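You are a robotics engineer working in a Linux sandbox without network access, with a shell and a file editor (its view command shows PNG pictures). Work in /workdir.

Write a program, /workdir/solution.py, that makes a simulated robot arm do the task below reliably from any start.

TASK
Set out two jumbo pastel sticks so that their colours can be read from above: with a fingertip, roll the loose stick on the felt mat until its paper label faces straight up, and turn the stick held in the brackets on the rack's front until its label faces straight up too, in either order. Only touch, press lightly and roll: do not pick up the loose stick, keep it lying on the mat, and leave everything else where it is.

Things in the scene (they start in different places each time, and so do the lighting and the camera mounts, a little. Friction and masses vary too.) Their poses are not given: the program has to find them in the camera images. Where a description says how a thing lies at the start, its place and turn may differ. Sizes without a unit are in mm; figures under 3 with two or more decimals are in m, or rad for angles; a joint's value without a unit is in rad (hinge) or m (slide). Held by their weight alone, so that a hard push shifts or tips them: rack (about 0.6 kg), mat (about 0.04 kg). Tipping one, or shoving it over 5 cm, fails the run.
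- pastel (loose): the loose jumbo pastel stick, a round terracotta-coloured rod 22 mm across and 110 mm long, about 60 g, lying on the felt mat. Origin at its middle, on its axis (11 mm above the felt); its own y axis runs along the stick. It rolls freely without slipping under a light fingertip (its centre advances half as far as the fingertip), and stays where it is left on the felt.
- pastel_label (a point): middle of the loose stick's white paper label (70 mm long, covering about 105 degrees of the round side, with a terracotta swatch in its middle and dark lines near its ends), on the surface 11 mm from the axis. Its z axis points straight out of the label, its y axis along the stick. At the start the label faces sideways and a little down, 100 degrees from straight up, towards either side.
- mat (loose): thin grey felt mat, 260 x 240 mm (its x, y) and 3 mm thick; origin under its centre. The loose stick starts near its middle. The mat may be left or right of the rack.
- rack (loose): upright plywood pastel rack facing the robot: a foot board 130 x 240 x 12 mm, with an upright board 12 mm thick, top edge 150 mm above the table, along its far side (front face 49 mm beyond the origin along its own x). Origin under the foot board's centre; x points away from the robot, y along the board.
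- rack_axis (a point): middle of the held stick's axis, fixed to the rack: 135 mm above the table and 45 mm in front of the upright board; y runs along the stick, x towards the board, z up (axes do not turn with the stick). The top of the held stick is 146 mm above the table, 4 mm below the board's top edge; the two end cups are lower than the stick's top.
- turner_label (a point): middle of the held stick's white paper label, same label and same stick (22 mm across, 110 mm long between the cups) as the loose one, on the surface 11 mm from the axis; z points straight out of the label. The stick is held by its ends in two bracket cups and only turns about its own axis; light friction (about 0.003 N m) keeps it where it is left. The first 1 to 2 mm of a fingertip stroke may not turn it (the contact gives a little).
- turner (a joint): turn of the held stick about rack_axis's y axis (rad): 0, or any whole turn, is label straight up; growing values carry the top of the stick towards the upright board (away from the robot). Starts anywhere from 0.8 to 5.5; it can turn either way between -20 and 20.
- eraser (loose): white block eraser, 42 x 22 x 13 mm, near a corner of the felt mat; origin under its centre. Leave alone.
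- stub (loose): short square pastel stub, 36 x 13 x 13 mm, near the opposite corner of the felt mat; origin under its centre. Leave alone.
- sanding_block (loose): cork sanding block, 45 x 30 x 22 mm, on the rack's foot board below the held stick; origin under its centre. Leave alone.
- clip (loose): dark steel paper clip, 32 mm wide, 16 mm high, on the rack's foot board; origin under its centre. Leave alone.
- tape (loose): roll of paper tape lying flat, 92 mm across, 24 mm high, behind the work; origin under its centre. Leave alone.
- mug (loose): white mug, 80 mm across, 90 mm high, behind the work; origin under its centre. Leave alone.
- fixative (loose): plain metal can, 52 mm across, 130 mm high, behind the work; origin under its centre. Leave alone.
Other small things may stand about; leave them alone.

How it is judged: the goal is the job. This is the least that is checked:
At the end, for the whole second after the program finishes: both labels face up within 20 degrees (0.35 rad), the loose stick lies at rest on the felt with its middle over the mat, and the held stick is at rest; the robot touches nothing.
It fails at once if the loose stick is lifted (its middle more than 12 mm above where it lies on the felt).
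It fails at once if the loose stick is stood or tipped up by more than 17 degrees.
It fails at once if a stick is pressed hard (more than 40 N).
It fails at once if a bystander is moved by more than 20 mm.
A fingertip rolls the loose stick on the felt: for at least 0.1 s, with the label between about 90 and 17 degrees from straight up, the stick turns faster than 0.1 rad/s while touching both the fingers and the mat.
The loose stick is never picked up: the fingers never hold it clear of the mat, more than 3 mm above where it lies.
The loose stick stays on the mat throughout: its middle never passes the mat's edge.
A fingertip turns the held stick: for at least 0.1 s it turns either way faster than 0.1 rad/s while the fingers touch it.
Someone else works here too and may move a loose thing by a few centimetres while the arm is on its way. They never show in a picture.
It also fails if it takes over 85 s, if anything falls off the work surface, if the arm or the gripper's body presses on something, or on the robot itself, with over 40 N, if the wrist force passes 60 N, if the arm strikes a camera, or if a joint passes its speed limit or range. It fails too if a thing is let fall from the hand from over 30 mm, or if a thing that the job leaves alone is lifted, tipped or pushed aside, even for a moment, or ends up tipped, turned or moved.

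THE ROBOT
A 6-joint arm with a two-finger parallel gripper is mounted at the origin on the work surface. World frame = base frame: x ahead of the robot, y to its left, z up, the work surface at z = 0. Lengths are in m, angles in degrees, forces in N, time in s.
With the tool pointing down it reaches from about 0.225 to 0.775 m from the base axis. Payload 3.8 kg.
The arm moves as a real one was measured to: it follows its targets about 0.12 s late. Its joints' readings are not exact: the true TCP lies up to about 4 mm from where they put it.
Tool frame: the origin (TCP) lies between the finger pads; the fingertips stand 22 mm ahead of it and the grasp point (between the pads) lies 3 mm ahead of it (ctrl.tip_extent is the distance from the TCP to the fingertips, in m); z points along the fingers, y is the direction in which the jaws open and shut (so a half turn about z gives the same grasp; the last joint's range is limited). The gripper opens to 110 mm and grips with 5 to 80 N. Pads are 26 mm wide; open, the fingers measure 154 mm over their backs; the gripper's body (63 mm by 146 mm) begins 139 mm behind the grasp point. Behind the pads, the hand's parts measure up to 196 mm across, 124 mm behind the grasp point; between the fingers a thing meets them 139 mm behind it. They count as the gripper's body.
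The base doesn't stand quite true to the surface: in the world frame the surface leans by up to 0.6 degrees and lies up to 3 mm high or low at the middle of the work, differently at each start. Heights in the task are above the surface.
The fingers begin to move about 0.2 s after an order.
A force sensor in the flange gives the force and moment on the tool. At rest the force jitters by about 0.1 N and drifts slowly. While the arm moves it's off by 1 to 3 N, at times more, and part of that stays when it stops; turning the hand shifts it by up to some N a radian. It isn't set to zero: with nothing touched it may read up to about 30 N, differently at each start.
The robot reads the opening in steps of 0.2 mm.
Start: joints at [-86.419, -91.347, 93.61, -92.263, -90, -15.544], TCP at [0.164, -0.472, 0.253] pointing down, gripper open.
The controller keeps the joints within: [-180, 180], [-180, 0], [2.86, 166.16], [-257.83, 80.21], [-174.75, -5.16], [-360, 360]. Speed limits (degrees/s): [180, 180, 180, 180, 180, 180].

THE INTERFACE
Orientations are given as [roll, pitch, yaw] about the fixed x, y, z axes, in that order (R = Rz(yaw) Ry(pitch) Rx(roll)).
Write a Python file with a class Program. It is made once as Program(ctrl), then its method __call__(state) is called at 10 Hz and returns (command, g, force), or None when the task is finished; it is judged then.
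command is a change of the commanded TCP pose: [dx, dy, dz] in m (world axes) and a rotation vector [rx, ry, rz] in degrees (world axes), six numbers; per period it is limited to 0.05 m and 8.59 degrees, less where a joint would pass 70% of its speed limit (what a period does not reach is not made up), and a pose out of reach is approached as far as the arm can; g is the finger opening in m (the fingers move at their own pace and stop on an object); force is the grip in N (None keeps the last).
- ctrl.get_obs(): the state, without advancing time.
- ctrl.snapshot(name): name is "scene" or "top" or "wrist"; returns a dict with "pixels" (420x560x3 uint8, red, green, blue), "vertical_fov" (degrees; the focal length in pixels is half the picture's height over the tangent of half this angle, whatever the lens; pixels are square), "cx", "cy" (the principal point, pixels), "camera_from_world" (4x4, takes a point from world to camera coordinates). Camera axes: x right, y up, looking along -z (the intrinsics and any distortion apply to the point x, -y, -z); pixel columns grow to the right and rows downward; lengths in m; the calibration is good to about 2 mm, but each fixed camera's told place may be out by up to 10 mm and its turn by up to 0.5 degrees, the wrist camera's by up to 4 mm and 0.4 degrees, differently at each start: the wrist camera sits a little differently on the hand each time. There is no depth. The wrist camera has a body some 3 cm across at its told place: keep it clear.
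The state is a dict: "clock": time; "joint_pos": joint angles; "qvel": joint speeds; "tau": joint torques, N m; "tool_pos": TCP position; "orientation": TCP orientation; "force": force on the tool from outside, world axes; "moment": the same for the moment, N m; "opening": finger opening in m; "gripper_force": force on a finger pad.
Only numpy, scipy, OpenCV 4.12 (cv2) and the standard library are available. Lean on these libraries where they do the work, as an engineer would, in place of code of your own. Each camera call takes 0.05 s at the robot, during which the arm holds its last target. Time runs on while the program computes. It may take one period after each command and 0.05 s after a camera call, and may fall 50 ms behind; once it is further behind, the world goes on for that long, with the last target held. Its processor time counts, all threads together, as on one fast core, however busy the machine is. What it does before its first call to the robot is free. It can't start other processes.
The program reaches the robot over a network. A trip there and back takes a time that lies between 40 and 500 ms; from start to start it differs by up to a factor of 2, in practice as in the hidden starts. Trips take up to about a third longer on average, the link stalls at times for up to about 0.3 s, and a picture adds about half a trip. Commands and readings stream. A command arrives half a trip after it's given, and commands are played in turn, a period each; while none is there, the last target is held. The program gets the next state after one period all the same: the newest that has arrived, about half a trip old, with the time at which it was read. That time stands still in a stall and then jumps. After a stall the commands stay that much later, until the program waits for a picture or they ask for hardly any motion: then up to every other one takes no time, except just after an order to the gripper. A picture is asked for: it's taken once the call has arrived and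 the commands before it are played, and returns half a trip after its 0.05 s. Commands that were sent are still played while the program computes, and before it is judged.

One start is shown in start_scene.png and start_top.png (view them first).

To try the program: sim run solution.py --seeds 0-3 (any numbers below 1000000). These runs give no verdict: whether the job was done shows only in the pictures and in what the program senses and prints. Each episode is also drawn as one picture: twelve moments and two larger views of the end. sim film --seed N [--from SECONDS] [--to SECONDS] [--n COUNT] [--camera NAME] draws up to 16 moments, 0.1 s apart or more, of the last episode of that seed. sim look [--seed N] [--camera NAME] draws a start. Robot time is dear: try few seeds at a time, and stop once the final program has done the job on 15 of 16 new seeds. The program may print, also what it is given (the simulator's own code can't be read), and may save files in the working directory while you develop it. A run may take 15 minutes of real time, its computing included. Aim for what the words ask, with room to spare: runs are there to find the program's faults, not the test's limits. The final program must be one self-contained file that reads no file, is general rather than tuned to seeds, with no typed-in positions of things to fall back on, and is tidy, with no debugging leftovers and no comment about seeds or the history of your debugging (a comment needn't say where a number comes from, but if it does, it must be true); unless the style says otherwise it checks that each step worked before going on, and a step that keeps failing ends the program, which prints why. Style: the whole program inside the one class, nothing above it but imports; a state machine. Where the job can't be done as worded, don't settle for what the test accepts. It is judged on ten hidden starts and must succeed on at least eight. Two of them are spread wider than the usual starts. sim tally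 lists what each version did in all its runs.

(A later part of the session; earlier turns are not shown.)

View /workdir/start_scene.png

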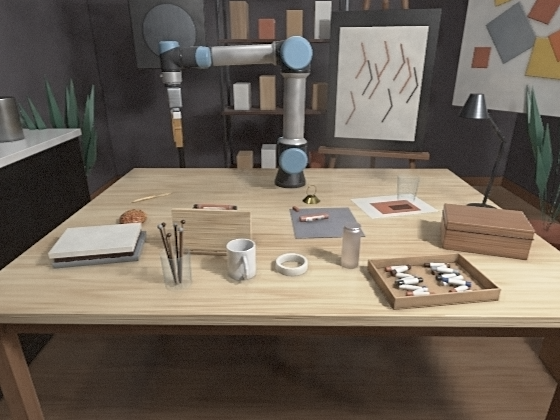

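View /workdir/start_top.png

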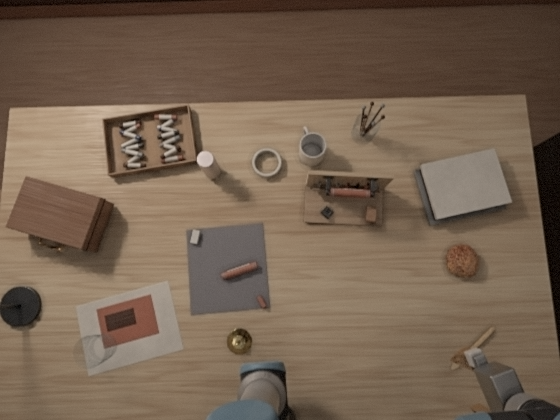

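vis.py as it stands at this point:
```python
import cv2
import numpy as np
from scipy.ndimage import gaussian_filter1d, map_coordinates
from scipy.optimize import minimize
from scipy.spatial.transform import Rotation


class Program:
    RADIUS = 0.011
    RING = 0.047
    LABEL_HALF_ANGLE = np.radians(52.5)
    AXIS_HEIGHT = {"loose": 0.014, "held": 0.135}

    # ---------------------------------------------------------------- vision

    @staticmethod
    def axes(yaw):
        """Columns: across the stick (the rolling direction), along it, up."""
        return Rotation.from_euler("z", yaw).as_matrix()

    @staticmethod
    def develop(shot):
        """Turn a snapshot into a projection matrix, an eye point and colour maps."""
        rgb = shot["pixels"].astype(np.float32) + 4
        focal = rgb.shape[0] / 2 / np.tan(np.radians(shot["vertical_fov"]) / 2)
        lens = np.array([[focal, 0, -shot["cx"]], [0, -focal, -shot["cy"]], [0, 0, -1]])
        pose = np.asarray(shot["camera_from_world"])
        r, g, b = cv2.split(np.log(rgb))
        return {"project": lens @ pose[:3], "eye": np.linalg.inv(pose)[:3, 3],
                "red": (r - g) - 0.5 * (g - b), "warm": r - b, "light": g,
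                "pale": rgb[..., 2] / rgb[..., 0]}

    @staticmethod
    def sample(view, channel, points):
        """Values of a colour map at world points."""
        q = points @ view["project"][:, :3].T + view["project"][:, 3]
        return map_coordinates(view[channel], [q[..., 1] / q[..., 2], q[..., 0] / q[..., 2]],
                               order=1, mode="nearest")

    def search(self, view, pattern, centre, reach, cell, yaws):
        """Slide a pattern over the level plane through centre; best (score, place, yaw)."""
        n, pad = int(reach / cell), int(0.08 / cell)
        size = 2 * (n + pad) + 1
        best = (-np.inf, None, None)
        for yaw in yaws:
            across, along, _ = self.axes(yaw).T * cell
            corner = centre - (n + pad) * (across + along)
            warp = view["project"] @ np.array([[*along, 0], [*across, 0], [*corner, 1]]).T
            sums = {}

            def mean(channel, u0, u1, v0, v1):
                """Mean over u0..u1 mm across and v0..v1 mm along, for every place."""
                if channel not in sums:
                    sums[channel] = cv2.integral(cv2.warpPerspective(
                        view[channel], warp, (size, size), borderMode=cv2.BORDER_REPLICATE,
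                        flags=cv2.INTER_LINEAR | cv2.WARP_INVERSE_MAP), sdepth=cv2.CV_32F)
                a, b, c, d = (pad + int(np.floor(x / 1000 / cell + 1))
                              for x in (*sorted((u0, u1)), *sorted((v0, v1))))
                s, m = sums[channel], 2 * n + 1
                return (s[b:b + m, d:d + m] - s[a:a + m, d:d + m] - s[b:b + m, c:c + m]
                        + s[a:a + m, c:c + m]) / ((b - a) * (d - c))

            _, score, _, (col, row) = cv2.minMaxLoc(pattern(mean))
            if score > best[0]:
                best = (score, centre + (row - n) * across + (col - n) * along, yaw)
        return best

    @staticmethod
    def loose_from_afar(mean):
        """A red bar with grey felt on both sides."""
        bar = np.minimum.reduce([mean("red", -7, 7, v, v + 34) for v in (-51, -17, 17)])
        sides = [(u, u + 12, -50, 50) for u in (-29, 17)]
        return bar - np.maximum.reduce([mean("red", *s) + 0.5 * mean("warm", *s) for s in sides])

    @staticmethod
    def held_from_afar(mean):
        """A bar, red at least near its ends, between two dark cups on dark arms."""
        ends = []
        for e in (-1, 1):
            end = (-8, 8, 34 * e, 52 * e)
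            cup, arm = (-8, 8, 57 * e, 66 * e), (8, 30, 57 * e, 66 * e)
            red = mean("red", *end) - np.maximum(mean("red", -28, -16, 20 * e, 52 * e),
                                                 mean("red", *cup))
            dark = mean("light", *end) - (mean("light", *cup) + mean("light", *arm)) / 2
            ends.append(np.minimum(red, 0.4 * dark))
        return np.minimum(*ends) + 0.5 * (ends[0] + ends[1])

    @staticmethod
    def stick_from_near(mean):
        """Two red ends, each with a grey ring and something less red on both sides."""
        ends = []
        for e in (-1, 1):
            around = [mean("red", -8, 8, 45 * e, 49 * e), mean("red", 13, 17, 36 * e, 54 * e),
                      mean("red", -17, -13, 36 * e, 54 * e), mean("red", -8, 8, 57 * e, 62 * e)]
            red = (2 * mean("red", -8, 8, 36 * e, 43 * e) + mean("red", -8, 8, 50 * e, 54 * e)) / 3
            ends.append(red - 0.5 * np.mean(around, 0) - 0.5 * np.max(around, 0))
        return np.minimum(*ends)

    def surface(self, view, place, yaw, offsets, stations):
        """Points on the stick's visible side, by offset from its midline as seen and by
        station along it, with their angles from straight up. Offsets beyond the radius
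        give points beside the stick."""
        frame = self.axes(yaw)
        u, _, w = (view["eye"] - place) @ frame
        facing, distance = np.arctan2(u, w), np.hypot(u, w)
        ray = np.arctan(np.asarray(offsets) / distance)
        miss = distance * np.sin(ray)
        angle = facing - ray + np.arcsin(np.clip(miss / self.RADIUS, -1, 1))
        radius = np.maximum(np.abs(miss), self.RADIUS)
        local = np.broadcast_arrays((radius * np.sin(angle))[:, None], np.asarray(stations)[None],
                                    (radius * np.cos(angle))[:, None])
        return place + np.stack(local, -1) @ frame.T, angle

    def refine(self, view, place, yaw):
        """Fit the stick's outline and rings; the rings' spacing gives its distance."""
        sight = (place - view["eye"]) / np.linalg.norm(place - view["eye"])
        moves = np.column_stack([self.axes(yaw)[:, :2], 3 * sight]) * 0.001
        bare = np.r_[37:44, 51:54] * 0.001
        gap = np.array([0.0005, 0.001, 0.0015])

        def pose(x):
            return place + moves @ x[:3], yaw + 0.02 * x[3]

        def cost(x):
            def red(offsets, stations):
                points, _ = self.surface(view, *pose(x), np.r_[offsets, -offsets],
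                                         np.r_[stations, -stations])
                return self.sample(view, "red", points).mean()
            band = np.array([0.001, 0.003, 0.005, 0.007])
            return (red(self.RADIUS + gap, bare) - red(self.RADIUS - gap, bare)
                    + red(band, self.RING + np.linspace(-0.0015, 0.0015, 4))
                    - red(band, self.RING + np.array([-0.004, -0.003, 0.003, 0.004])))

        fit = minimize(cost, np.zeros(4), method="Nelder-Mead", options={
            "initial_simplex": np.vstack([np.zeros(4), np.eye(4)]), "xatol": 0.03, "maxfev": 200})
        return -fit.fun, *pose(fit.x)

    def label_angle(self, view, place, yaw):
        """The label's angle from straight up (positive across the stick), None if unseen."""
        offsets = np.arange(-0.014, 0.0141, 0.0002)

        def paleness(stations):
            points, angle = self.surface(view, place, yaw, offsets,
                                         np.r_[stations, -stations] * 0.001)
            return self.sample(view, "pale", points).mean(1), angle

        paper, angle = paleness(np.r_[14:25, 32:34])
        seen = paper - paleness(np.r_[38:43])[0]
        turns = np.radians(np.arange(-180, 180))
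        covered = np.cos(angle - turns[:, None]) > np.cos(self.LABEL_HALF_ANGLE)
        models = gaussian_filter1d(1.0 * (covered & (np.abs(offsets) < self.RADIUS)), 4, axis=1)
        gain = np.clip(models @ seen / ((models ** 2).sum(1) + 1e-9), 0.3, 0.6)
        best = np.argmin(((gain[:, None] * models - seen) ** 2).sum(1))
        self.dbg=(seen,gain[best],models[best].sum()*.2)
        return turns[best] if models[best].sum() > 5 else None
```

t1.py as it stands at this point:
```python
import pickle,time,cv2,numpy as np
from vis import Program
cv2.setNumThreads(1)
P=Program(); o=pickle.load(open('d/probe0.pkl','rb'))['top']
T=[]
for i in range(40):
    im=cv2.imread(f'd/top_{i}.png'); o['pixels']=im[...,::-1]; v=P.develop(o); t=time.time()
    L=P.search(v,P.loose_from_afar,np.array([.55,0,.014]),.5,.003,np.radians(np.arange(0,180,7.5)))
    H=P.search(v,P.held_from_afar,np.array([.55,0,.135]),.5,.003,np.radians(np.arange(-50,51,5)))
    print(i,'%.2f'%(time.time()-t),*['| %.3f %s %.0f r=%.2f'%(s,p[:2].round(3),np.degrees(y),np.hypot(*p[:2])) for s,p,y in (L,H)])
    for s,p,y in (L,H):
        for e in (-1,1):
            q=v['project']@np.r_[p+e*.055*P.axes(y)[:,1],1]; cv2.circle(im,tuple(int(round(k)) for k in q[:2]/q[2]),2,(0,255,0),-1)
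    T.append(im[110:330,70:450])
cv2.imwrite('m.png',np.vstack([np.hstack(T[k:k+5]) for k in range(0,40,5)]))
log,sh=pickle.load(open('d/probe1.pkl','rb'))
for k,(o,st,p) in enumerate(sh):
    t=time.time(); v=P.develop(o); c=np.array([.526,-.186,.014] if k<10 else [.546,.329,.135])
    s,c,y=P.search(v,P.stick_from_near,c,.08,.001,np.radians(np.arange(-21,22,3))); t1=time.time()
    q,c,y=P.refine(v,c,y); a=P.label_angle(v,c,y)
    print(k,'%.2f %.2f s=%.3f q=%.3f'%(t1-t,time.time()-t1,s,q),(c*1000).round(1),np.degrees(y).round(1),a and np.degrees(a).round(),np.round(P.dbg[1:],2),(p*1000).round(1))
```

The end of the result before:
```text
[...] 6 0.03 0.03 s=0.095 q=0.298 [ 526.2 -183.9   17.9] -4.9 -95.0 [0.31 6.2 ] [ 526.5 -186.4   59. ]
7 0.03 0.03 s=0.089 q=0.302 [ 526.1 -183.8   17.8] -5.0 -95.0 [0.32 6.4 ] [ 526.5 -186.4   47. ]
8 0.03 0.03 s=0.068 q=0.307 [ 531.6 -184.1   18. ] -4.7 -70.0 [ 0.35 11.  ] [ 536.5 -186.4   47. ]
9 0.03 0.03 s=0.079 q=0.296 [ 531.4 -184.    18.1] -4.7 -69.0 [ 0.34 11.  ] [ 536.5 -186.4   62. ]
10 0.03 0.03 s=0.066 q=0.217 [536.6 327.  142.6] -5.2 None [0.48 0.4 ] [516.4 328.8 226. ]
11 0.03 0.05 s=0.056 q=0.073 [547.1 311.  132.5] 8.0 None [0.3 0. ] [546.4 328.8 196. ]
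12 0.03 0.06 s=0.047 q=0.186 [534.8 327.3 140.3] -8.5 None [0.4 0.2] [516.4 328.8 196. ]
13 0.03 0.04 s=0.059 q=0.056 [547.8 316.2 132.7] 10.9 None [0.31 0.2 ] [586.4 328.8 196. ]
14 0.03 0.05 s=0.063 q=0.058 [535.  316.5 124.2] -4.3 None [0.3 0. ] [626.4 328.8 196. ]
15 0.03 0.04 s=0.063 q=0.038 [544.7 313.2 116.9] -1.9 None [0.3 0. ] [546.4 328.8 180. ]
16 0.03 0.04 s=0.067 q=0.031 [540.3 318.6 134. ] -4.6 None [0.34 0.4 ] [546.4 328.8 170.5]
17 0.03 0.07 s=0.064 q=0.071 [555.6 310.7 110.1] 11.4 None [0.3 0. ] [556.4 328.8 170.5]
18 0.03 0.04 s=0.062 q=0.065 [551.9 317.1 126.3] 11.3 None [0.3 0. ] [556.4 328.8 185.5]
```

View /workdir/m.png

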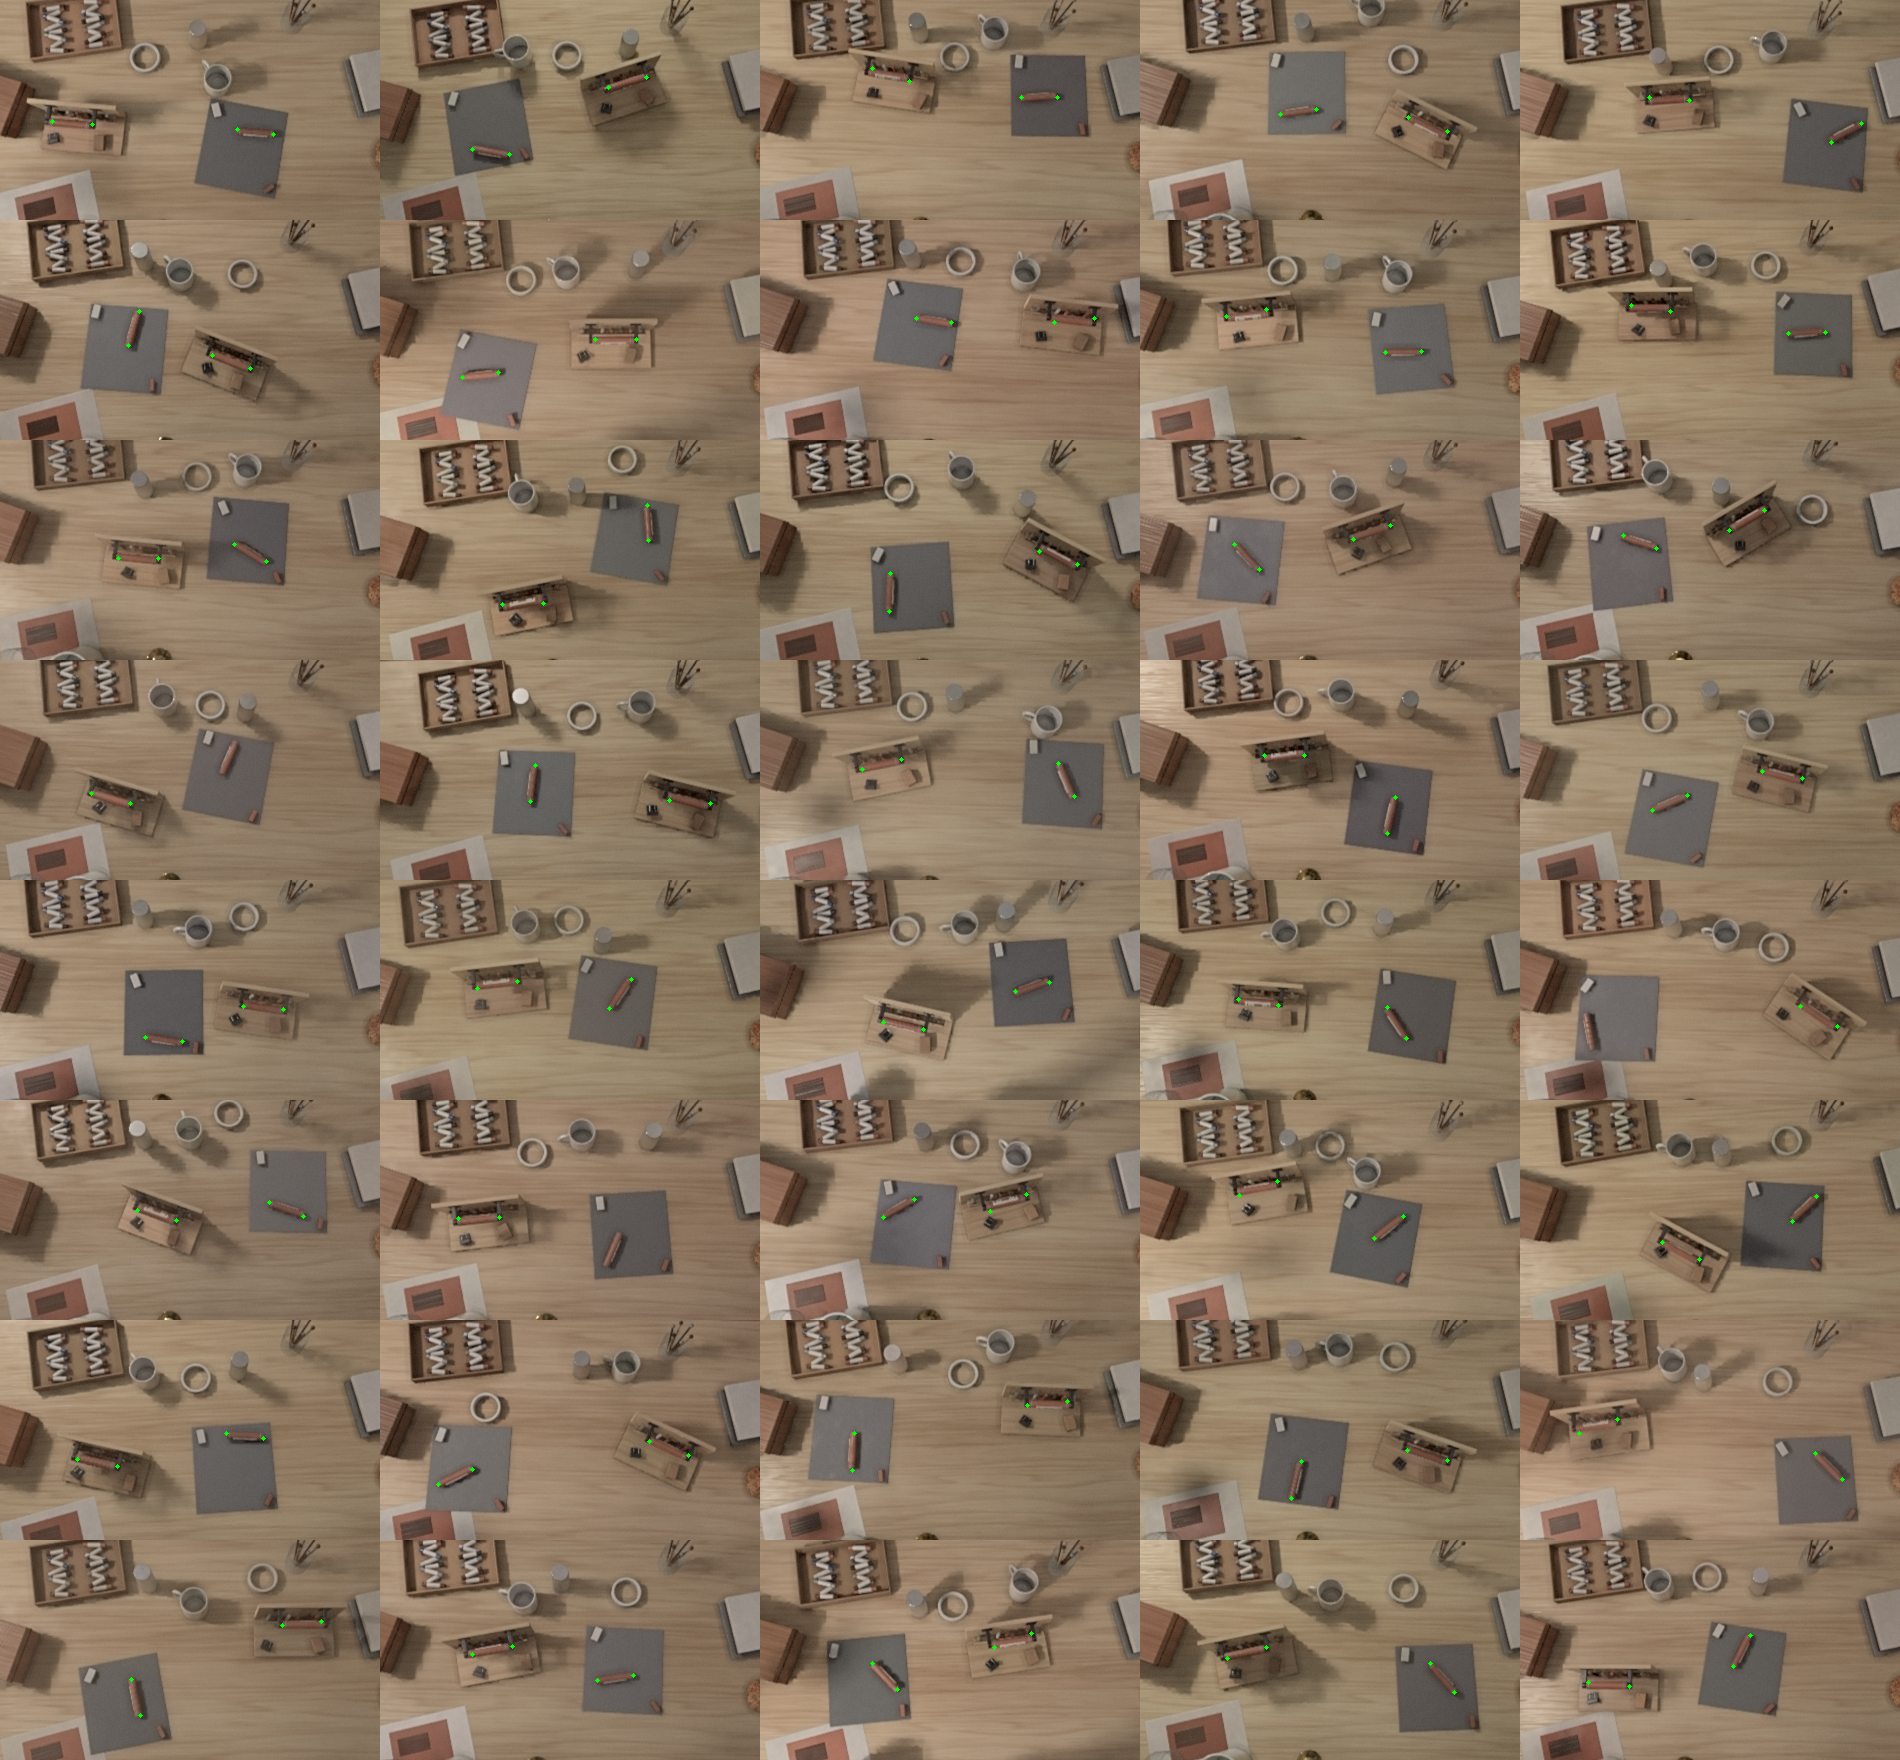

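```bash
cd /workdir; python3 -c "
import pickle,cv2,numpy as np
from vis import Program
log,sh=pickle.load(open('d/probe1.pkl','rb'))
out=[]
for k,y in ((4,130),(13,120),(17,160)):
    I=sh[k][0]['pixels'][y:y+110,140:350]; F=np.log(I.astype(np.float32)+4); a=F[...,0]-F[...,1]; b=F[...,1]-F[...,2]
    g=lambda x:cv2.cvtColor(np.clip(x*500+30,0,255).astype(np.uint8),8)
    out.append(cv2.resize(np.hstack([I[...,::-1],g(a),g(a-.5*b)]),None,fx=3,fy=3,interpolation=2))
    if k==13: print(I[45,20:60]); print(I[25:70,80]);print(a[25:70,80].round(2),b[25:70,80].round(2))
cv2.imwrite('m.png',np.vstack(out))
" | tr '\n' ' '
```

View /workdir/m.png

```text
[[ 77  74  72]  [ 75  72  70]  [ 71  67  65]  [ 72  67  64]  [ 67  59  56]  [ 50  37  31]  [ 39  17   9]  [ 83  51  39]  [135  94  78]  [158 109  92]  [162 109  90]  [165 110  90]  [161 108  88]  [157 109  91]  [152 111  95]  [144 113 101]  [157 135 126]  [159 144 136]  [159 146 139]  [164 148 140]  [171 146 136]  [160 126 113]  [156 112  96]  [161 110  91]  [169 113  92]  [172 114  93]  [176 117  95]  [174 114  92]  [174 115  93]  [172 112  90]  [171 111  89]  [174 115  93]  [174 114  92]  [175 115  93]  [172 112  90]  [173 113  91]  [176 116  94]  [174 114  92]  [173 113  91]  [174 115  93]] [[188 149 120]  [183 144 115]  [181 142 114]  [178 139 111]  [177 139 113]  [181 142 118]  [170 129 107]  [148 103  83]  [146  97  77]  [154 101  80]  [165 109  87]  [164 106  84]  [166 106  84]  [168 108  85]  [169 108  86]  [175 114  92]  [171 110  88]  [175 114  92]  [172 112  90]  [170 110  88]  [173 114  92]  [171 112  90]  [169 110  89]  [167 108  87]  [163 105  84]  [159 102  81]  [158 101  80]  [160 104  83]  [154 100  79]  [147  95  74]  [142  91  72]  [131  83  64]  [122  77  58]  [118  76  56]  [129  89  69]  [153 116  95]  [152 119  97]  [122  92  71]  [ 97  70  50]  [ 92  67  49]  [ 89  66  49]  [ 87  65  49]  [ 87  65  50]  [ 85  63  49]  [ 79  57  44]] [0.23 0.23 0.24 0.24 0.24 0.24 0.27 0.35 0.4  0.41 0.4  0.42 0.44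 0.43  0.43 0.42 0.43 0.42 0.42 0.42 0.41 0.41 0.42 0.42 0.43 0.43 0.43 0.42  0.42 0.42 0.43 0.44 0.44 0.42 0.36 0.27 0.24 0.27 0.31 0.3  0.28 0.28  0.28 0.28 0.31] [0.21 0.22 0.21 0.22 0.2  0.18 0.18 0.21 0.22 0.22 0.22 0.22 0.22 0.23  0.22 0.21 0.21 0.21 0.21 0.21 0.21 0.21 0.2  0.21 0.21 0.22 0.22 0.22  0.23 0.24 0.22 0.25 0.27 0.29 0.24 0.19 0.2  0.25 0.32 0.29 0.28 0.26  0.25 0.23 0.24]
```

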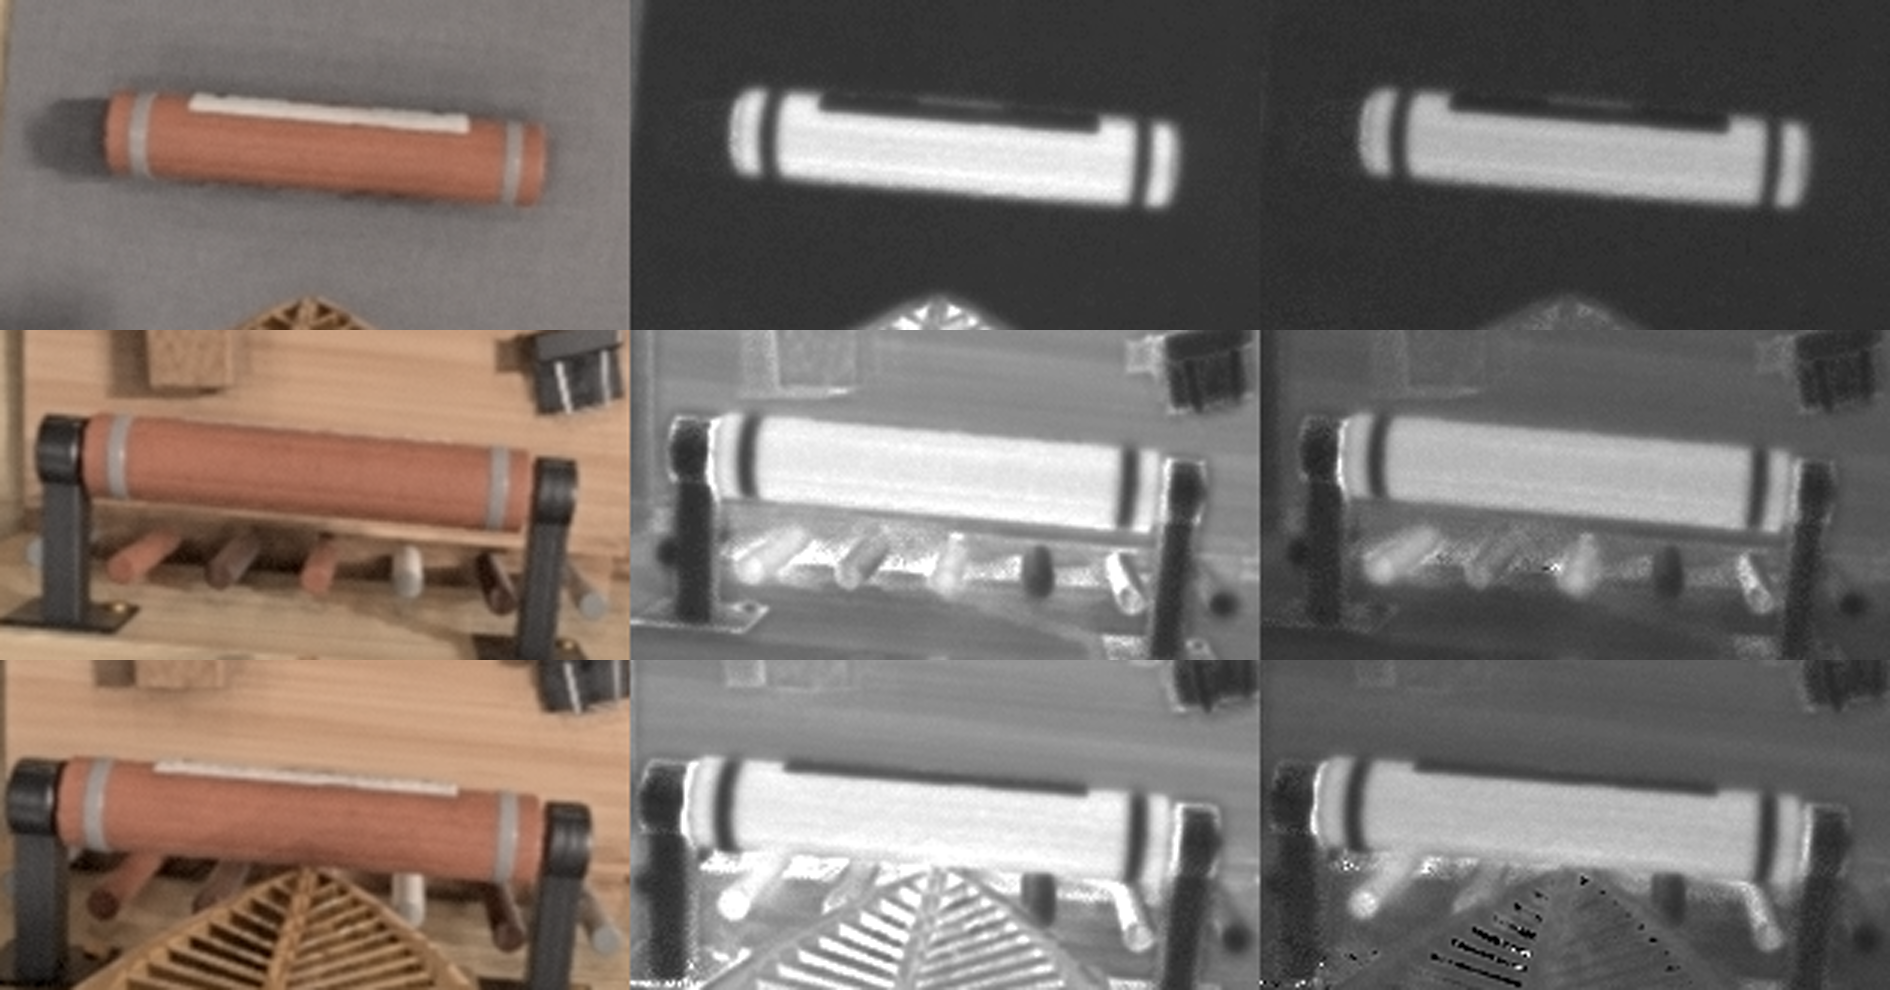

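```bash
cd /workdir; python3 - <<'E'
s=open('vis.py').read()
s=s.replace('astype(np.float32) + 4','astype(np.float32) + 25')
a=s.index('        ends = []\n        for e in (-1, 1):\n            around'); b=s.index('    def surface')
s=s[:a]+'''        ends = []
        for e in (-1, 1):
            inner, outer = mean("red", -9, 9, 36 * e, 44 * e), mean("red", -9, 9, 50 * e, 54 * e)
            ring = np.minimum(inner, outer) - mean("red", -9, 9, 45 * e, 49 * e)
            sides = mean("red", 12, 16, 36 * e, 54 * e) + mean("red", -16, -12, 36 * e, 54 * e)
            ends.append(ring + 0.5 * (inner - sides / 2))
        return np.minimum(*ends)

'''+s[b:]
a=s.index('        bar = np.minimum.reduce'); b=s.index('    @staticmethod\n    def held_from_afar')
s=s[:a]+'''        bar = np.minimum.reduce([mean("red", -7, 7, v, v + 34) for v in (-51, -17, 17)])
        sides = [(u, u + 12, -50, 50) for u in (-29, 17)]
        red = bar - np.maximum(*(mean("red", *side) for side in sides))
        grey = mean("warm", -7, 7, -50, 50) - np.maximum(*(mean("warm", *side) for side in sides))
        return np.minimum(red, 0.5 * grey)

'''+s[b:]
s=s.replace('''            _, score, _, (col, row) = cv2.minMaxLoc(pattern(mean))
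''','''            base = self.axes(yaw).T[:2] @ -centre / cell + n
            span = np.hypot(*(np.arange(2 * n + 1) - base[:, None, None] * 1)[:, 0][:, :, None].swapaxes(1,2)) if 0 else np.hypot(
                np.arange(2 * n + 1)[:, None] - base[0], np.arange(2 * n + 1) - base[1]) * cell
            usable = (span > 0.25) & (span < 0.82)
            _, score, _, (col, row) = cv2.minMaxLoc(pattern(mean), usable.astype(np.uint8))
''')
s=s.replace("np.hypot(*(np.arange(2 * n + 1) - base[:, None, None] * 1)[:, 0][:, :, None].swapaxes(1,2)) if 0 else ","")
s=s.replace('0.3, 0.6)','0.2, 0.5)')
open('vis.py','w').write(s)
s=open('t1.py').read()
s=s.replace("s,c,y=P.search(v,P.stick_from_near,c,.08,.001,np.radians(np.arange(-21,22,3)))","s,c,y=max((P.search(v,P.stick_from_near,c+[0,0,dz],.08,.001,np.radians(np.arange(-21,22,3))) for dz in (-.007,0,.007)),key=lambda r:r[0])")
open('t1.py','w').write(s)
E
python3 t1.py
```

```text
0 0.23 | 0.142 [ 0.531 -0.188] 172 r=0.56 | 0.126 [0.547 0.33 ] 0 r=0.64
1 0.22 | 0.129 [0.477 0.252] 172 r=0.54 | 0.188 [ 0.656 -0.152] 15 r=0.67
2 0.23 | 0.150 [ 0.638 -0.258] 7 r=0.69 | 0.134 [0.682 0.169] -20 r=0.70
3 0.22 | 0.153 [0.597 0.106] 7 r=0.61 | 0.133 [ 0.535 -0.26 ] -20 r=0.59
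4 0.23 | 0.148 [ 0.528 -0.4  ] 30 r=0.66 | 0.162 [0.612 0.117] 5 r=0.62
5 0.22 | 0.160 [0.608 0.18 ] 75 r=0.63 | 0.179 [ 0.492 -0.107] -20 r=0.50
6 0.22 | 0.141 [0.468 0.277] 7 r=0.54 | 0.126 [ 0.552 -0.118] -5 r=0.56
7 0.22 | 0.165 [0.63  0.056] 172 r=0.63 | 0.159 [ 0.607 -0.327] 0 r=0.69
8 0.22 | 0.160 [ 0.532 -0.21 ] 0 r=0.57 | 0.124 [0.631 0.234] 10 r=0.67
9 0.23 | 0.136 [ 0.589 -0.282] 0 r=0.65 | 0.143 [0.643 0.166] -10 r=0.66
10 0.22 | 0.142 [ 0.589 -0.172] 150 r=0.61 | 0.148 [0.559 0.147] 0 r=0.58
11 0.22 | 0.120 [ 0.682 -0.228] 90 r=0.72 | 0.111 [0.436 0.129] 0 r=0.45
12 0.23 | 0.139 [0.475 0.189] 90 r=0.51 | 0.134 [ 0.555 -0.286] -35 r=0.62
13 0.22 | 0.120 [0.584 0.263] 135 r=0.64 | 0.122 [ 0.632 -0.109] 15 r=0.64
14 0.23 | 0.146 [0.627 0.228] 165 r=0.67 | 0.152 [ 0.667 -0.109] 35 r=0.68
15 0.23 | 0.124 [ 0.637 -0.111] 68 r=0.65 | 0.192 [0.502 0.215] -15 r=0.55
16 0.22 | 0.156 [0.557 0.123] 82 r=0.57 | 0.150 [ 0.489 -0.314] -5 r=0.58
17 0.23 | 0.118 [ 0.57  -0.339] 112 r=0.66 | 0.130 [0.598 0.19 ] 15 r=0.63
18 0.22 | 0.145 [ 0.461 -0.172] 75 r=0.49 | 0.190 [0.62 0.13] 5 r=0.63
19 0.22 | 0.136 [0.503 0.13 ] 22 r=0.52 | 0.156 [ 0.562 -0.191] -10 r=0.59
20 0.21 | 0.159 [0.453 0.088] 172 r=0.46 | 0.150 [ 0.531 -0.195] -10 r=0.57
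21 0.23 | 0.133 [ 0.588 -0.143] 53 r=0.61 | 0.124 [0.599 0.204] 10 r=0.63
22 0.23 | 0.152 [ 0.607 -0.236] 15 r=0.65 | 0.149 [0.488 0.133] -10 r=0.51
23 0.23 | 0.134 [ 0.494 -0.192] 120 r=0.53 | 0.130 [0.55  0.198] 0 r=0.58
24 0.22 | 0.119 [0.483 0.367] 105 r=0.61 | 0.146 [ 0.509 -0.288] -30 r=0.58
25 0.22 | 0.124 [ 0.601 -0.278] 158 r=0.66 | 0.105 [0.573 0.097] -20 r=0.58
26 0.21 | 0.120 [ 0.479 -0.117] 68 r=0.49 | 0.145 [0.559 0.252] 0 r=0.61
27 0.22 | 0.135 [0.607 0.165] 30 r=0.63 | 0.113 [ 0.599 -0.151] 20 r=0.62
28 0.21 | 0.158 [ 0.543 -0.164] 38 r=0.57 | 0.168 [0.643 0.2  ] 20 r=0.67
29 0.22 | 0.168 [ 0.605 -0.28 ] 45 r=0.67 | 0.174 [0.47  0.084] -25 r=0.48
30 0.21 | 0.127 [ 0.58  -0.159] 0 r=0.60 | 0.141 [0.495 0.256] -10 r=0.56
31 0.22 | 0.129 [0.463 0.355] 30 r=0.58 | 0.211 [ 0.528 -0.263] -20 r=0.59
32 0.21 | 0.150 [0.541 0.3  ] 90 r=0.62 | 0.169 [ 0.655 -0.267] 0 r=0.71
33 0.24 | 0.119 [0.449 0.111] 75 r=0.46 | 0.151 [ 0.509 -0.259] -15 r=0.57
34 0.21 | 0.125 [ 0.486 -0.344] 135 r=0.60 | 0.110 [0.593 0.313] 15 r=0.67
35 0.24 | 0.118 [0.461 0.172] 105 r=0.49 | 0.149 [ 0.649 -0.308] 5 r=0.72
36 0.21 | 0.136 [ 0.515 -0.126] 7 r=0.53 | 0.138 [0.578 0.221] 10 r=0.62
37 0.24 | 0.138 [0.52  0.204] 135 r=0.56 | 0.161 [ 0.604 -0.166] 20 r=0.63
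38 0.21 | 0.136 [ 0.512 -0.324] 128 r=0.61 | 0.129 [0.574 0.233] 15 r=0.62
39 0.21 | 0.148 [ 0.595 -0.085] 60 r=0.60 | 0.177 [0.49  0.276] -5 r=0.56
0 0.07 0.03 s=0.145 q=0.130 [ 526.7 -185.    17.1] -4.3 -94.0 [0.2 5.2] [ 526.5 -186.4  260. ]
1 0.07 0.03 s=0.122 q=0.141 [ 523.3 -183.7   15.7] -9.2 None [0.2 0. ] [ 496.5 -186.4  105. ]
2 0.07 0.03 s=0.200 q=0.246 [ 526.2 -184.    17.8] -4.9 -96.0 [0.26 6.  ] [ 526.5 -186.4   75. ]
3 0.08 0.03 s=0.042 q=0.116 [ 524.4 -183.8   16.6] -8.0 None [0.2 0.4] [ 496.5 -186.4   75. ]
4 0.07 0.03 s=0.208 q=0.251 [ 526.1 -183.9   18.3] -4.6 -95.0 [0.26 4.6 ] [ 566.5 -186.4   75. ]
5 0.07 0.03 s=0.209 q=0.251 [ 526.2 -184.    18.5] -5.0 -96.0 [0.24 3.2 ] [ 606.5 -186.4   75. ]
6 0.07 0.04 s=0.199 q=0.256 [ 526.2 -183.9   18. ] -4.8 -95.0 [0.27 6.2 ] [ 526.5 -186.4   59. ]
7 0.07 0.03 s=0.196 q=0.259 [ 526.2 -183.8   17.8] -4.9 -95.0 [0.27 6.4 ] [ 526.5 -186.4   47. ]
8 0.07 0.03 s=0.189 q=0.266 [ 531.6 -184.1   18. ] -4.7 -70.0 [ 0.3 11. ] [ 536.5 -186.4   47. ]
9 0.07 0.03 s=0.184 q=0.255 [ 531.5 -184.1   18. ] -4.7 -69.0 [ 0.3 11. ] [ 536.5 -186.4   62. ]
10 0.07 0.03 s=0.137 q=0.185 [536.6 327.  142.2] -5.3 None [0.41 0.4 ] [516.4 328.8 226. ]
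11 0.07 0.03 s=0.117 q=0.194 [537.1 327.2 142.5] -5.8 None [0.5 0.2] [546.4 328.8 196. ]
12 0.07 0.03 s=0.120 q=0.174 [536.9 327.2 142.9] -5.2 None [0.2 0.6] [516.4 328.8 196. ]
13 0.07 0.03 s=0.114 q=0.229 [536.5 327.1 141.8] -5.0 None [0.32 0.2 ] [586.4 328.8 196. ]
14 0.07 0.03 s=0.117 q=0.239 [536.1 327.2 142.2] -5.0 None [0.2 0.2] [626.4 328.8 196. ]
15 0.07 0.03 s=0.103 q=0.209 [537.  327.3 142.1] -5.5 None [0.5 0.2] [546.4 328.8 180. ]
16 0.07 0.04 s=0.097 q=0.219 [537.3 327.4 142.8] -5.5 None [0.49 0.2 ] [546.4 328.8 170.5]
17 0.07 0.04 s=0.106 q=0.221 [537.  327.3 142.4] -5.4 -125.0 [0.38 1.6 ] [556.4 328.8 170.5]
18 0.07 0.03 s=0.113 q=0.213 [537.2 327.2 142.6] -5.1 -128.0 [0.46 1.2 ] [556.4 328.8 185.5]
```

```bash
cd /workdir; cat > solution.py <<'E'
import cv2
import numpy as np
from scipy.ndimage import gaussian_filter1d, map_coordinates
from scipy.optimize import minimize
from scipy.spatial.transform import Rotation


class Program:
    """Turn both pastel sticks label up with short, light strokes of the shut fingertips.

    Each state is a generator that yields one command per period and returns the next state.
    For the loose stick and then for the held one:

        locate -> survey -> (calibrate) -> inspect -> touch -> stroke -> inspect ... -> leave

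    A step that goes wrong is tried again; one that keeps going wrong leads to give_up.
    Lengths are in m and angles in rad unless said otherwise. A stick's yaw is the heading of
    the direction across it, along which the hand's x axis lies and the fingertips stroke.
    """

    PERIOD = 0.1
    DEADLINE = 80.0
    MAX_FAULTS = 4
    MAX_STROKES = 9

    RADIUS = 0.011
    RING = 0.0473                      # from a stick's middle to each of its two grey rings
    LABEL_HALF_ANGLE = np.radians(52.5)
    AXIS_HEIGHT = {"loose": 0.014, "held": 0.135}
    TRAVEL_PER_ARC = {"loose": 2.0, "held": 1.0}
    SLACK = {"loose": 0.0, "held": 0.0005}   # fingertip travel before the stick follows

    REACH = (0.25, 0.79)
    TRAVEL_HEIGHT = 0.26
    VIEW_OFFSET = 0.03                 # fingertips this far past the stick and above it
    MAX_ARC = 0.015                    # longest roll that stays on the fingertips' flat end
    STROKE_SPEED = 0.018
    PRESS = 4.5                        # N
    STIFFNESS = 3000.0                 # N/m, fingertips against a stick
    FORCE_LIMIT = 12.0                 # N
    TOLERANCE = np.radians(6)

    def __init__(self, ctrl):
        cv2.setNumThreads(1)
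        self.ctrl = ctrl
        self.obs = None
        self.target = self.target_yaw = None    # commanded pose of the hand
        self.todo = ["loose", "held"]
        self.faults = {}
        self.why = None
        self.camera_error = None                # wrist camera's level offset, in hand axes
        self.height_error = None                # height of a stick as felt less as seen
        self.place = self.yaw = self.view = None
        self.angle = None                       # label from straight up, positive along yaw
        self.arc = self.rest_force = None
        self.strokes = 0
        self.machine = self.run()

    def __call__(self, state):
        self.obs = state
        if self.target is None:
            self.target = np.array(state["tool_pos"], float)
            self.target_yaw = np.radians(state["orientation"][2])
        command = next(self.machine, None)
        return None if command is None else (command, 0.0, 10.0)

    def run(self):
        state = self.locate
        while state is not None:
            if self.obs["clock"] > self.DEADLINE and state not in (self.leave, self.give_up):
                self.why, state = "out of time", self.give_up
            state = yield from state()

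    @property
    def stick(self):
        return self.todo[0]

    def fault(self, why, retry):
        """Note a failed step; the state to go on with."""
        print(f"{self.obs['clock']:.1f} s, {self.stick} stick: {why}")
        count = self.faults[self.stick, why] = self.faults.get((self.stick, why), 0) + 1
        if count < self.MAX_FAULTS:
            return retry
        self.why = why
        return self.give_up

    # ---------------------------------------------------------------- states

    def locate(self):
        """Find the stick roughly in the top camera."""
        yield from self.rise()
        view = self.develop(self.ctrl.snapshot("top"))
        if self.stick == "loose":
            pattern, yaws = self.loose_from_afar, np.arange(90, 270, 7.5)
        else:
            pattern, yaws = self.held_from_afar, np.arange(-50, 51, 5)
        centre = np.array([np.mean(self.REACH), 0, self.AXIS_HEIGHT[self.stick]])
        score, self.place, self.yaw = self.search(view, pattern, centre, 0.55, 0.003,
                                                  np.radians(yaws))
        if score < 0.05:
            return self.fault("not found in the top camera", self.stand_aside)
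        return self.survey
E
echo
```

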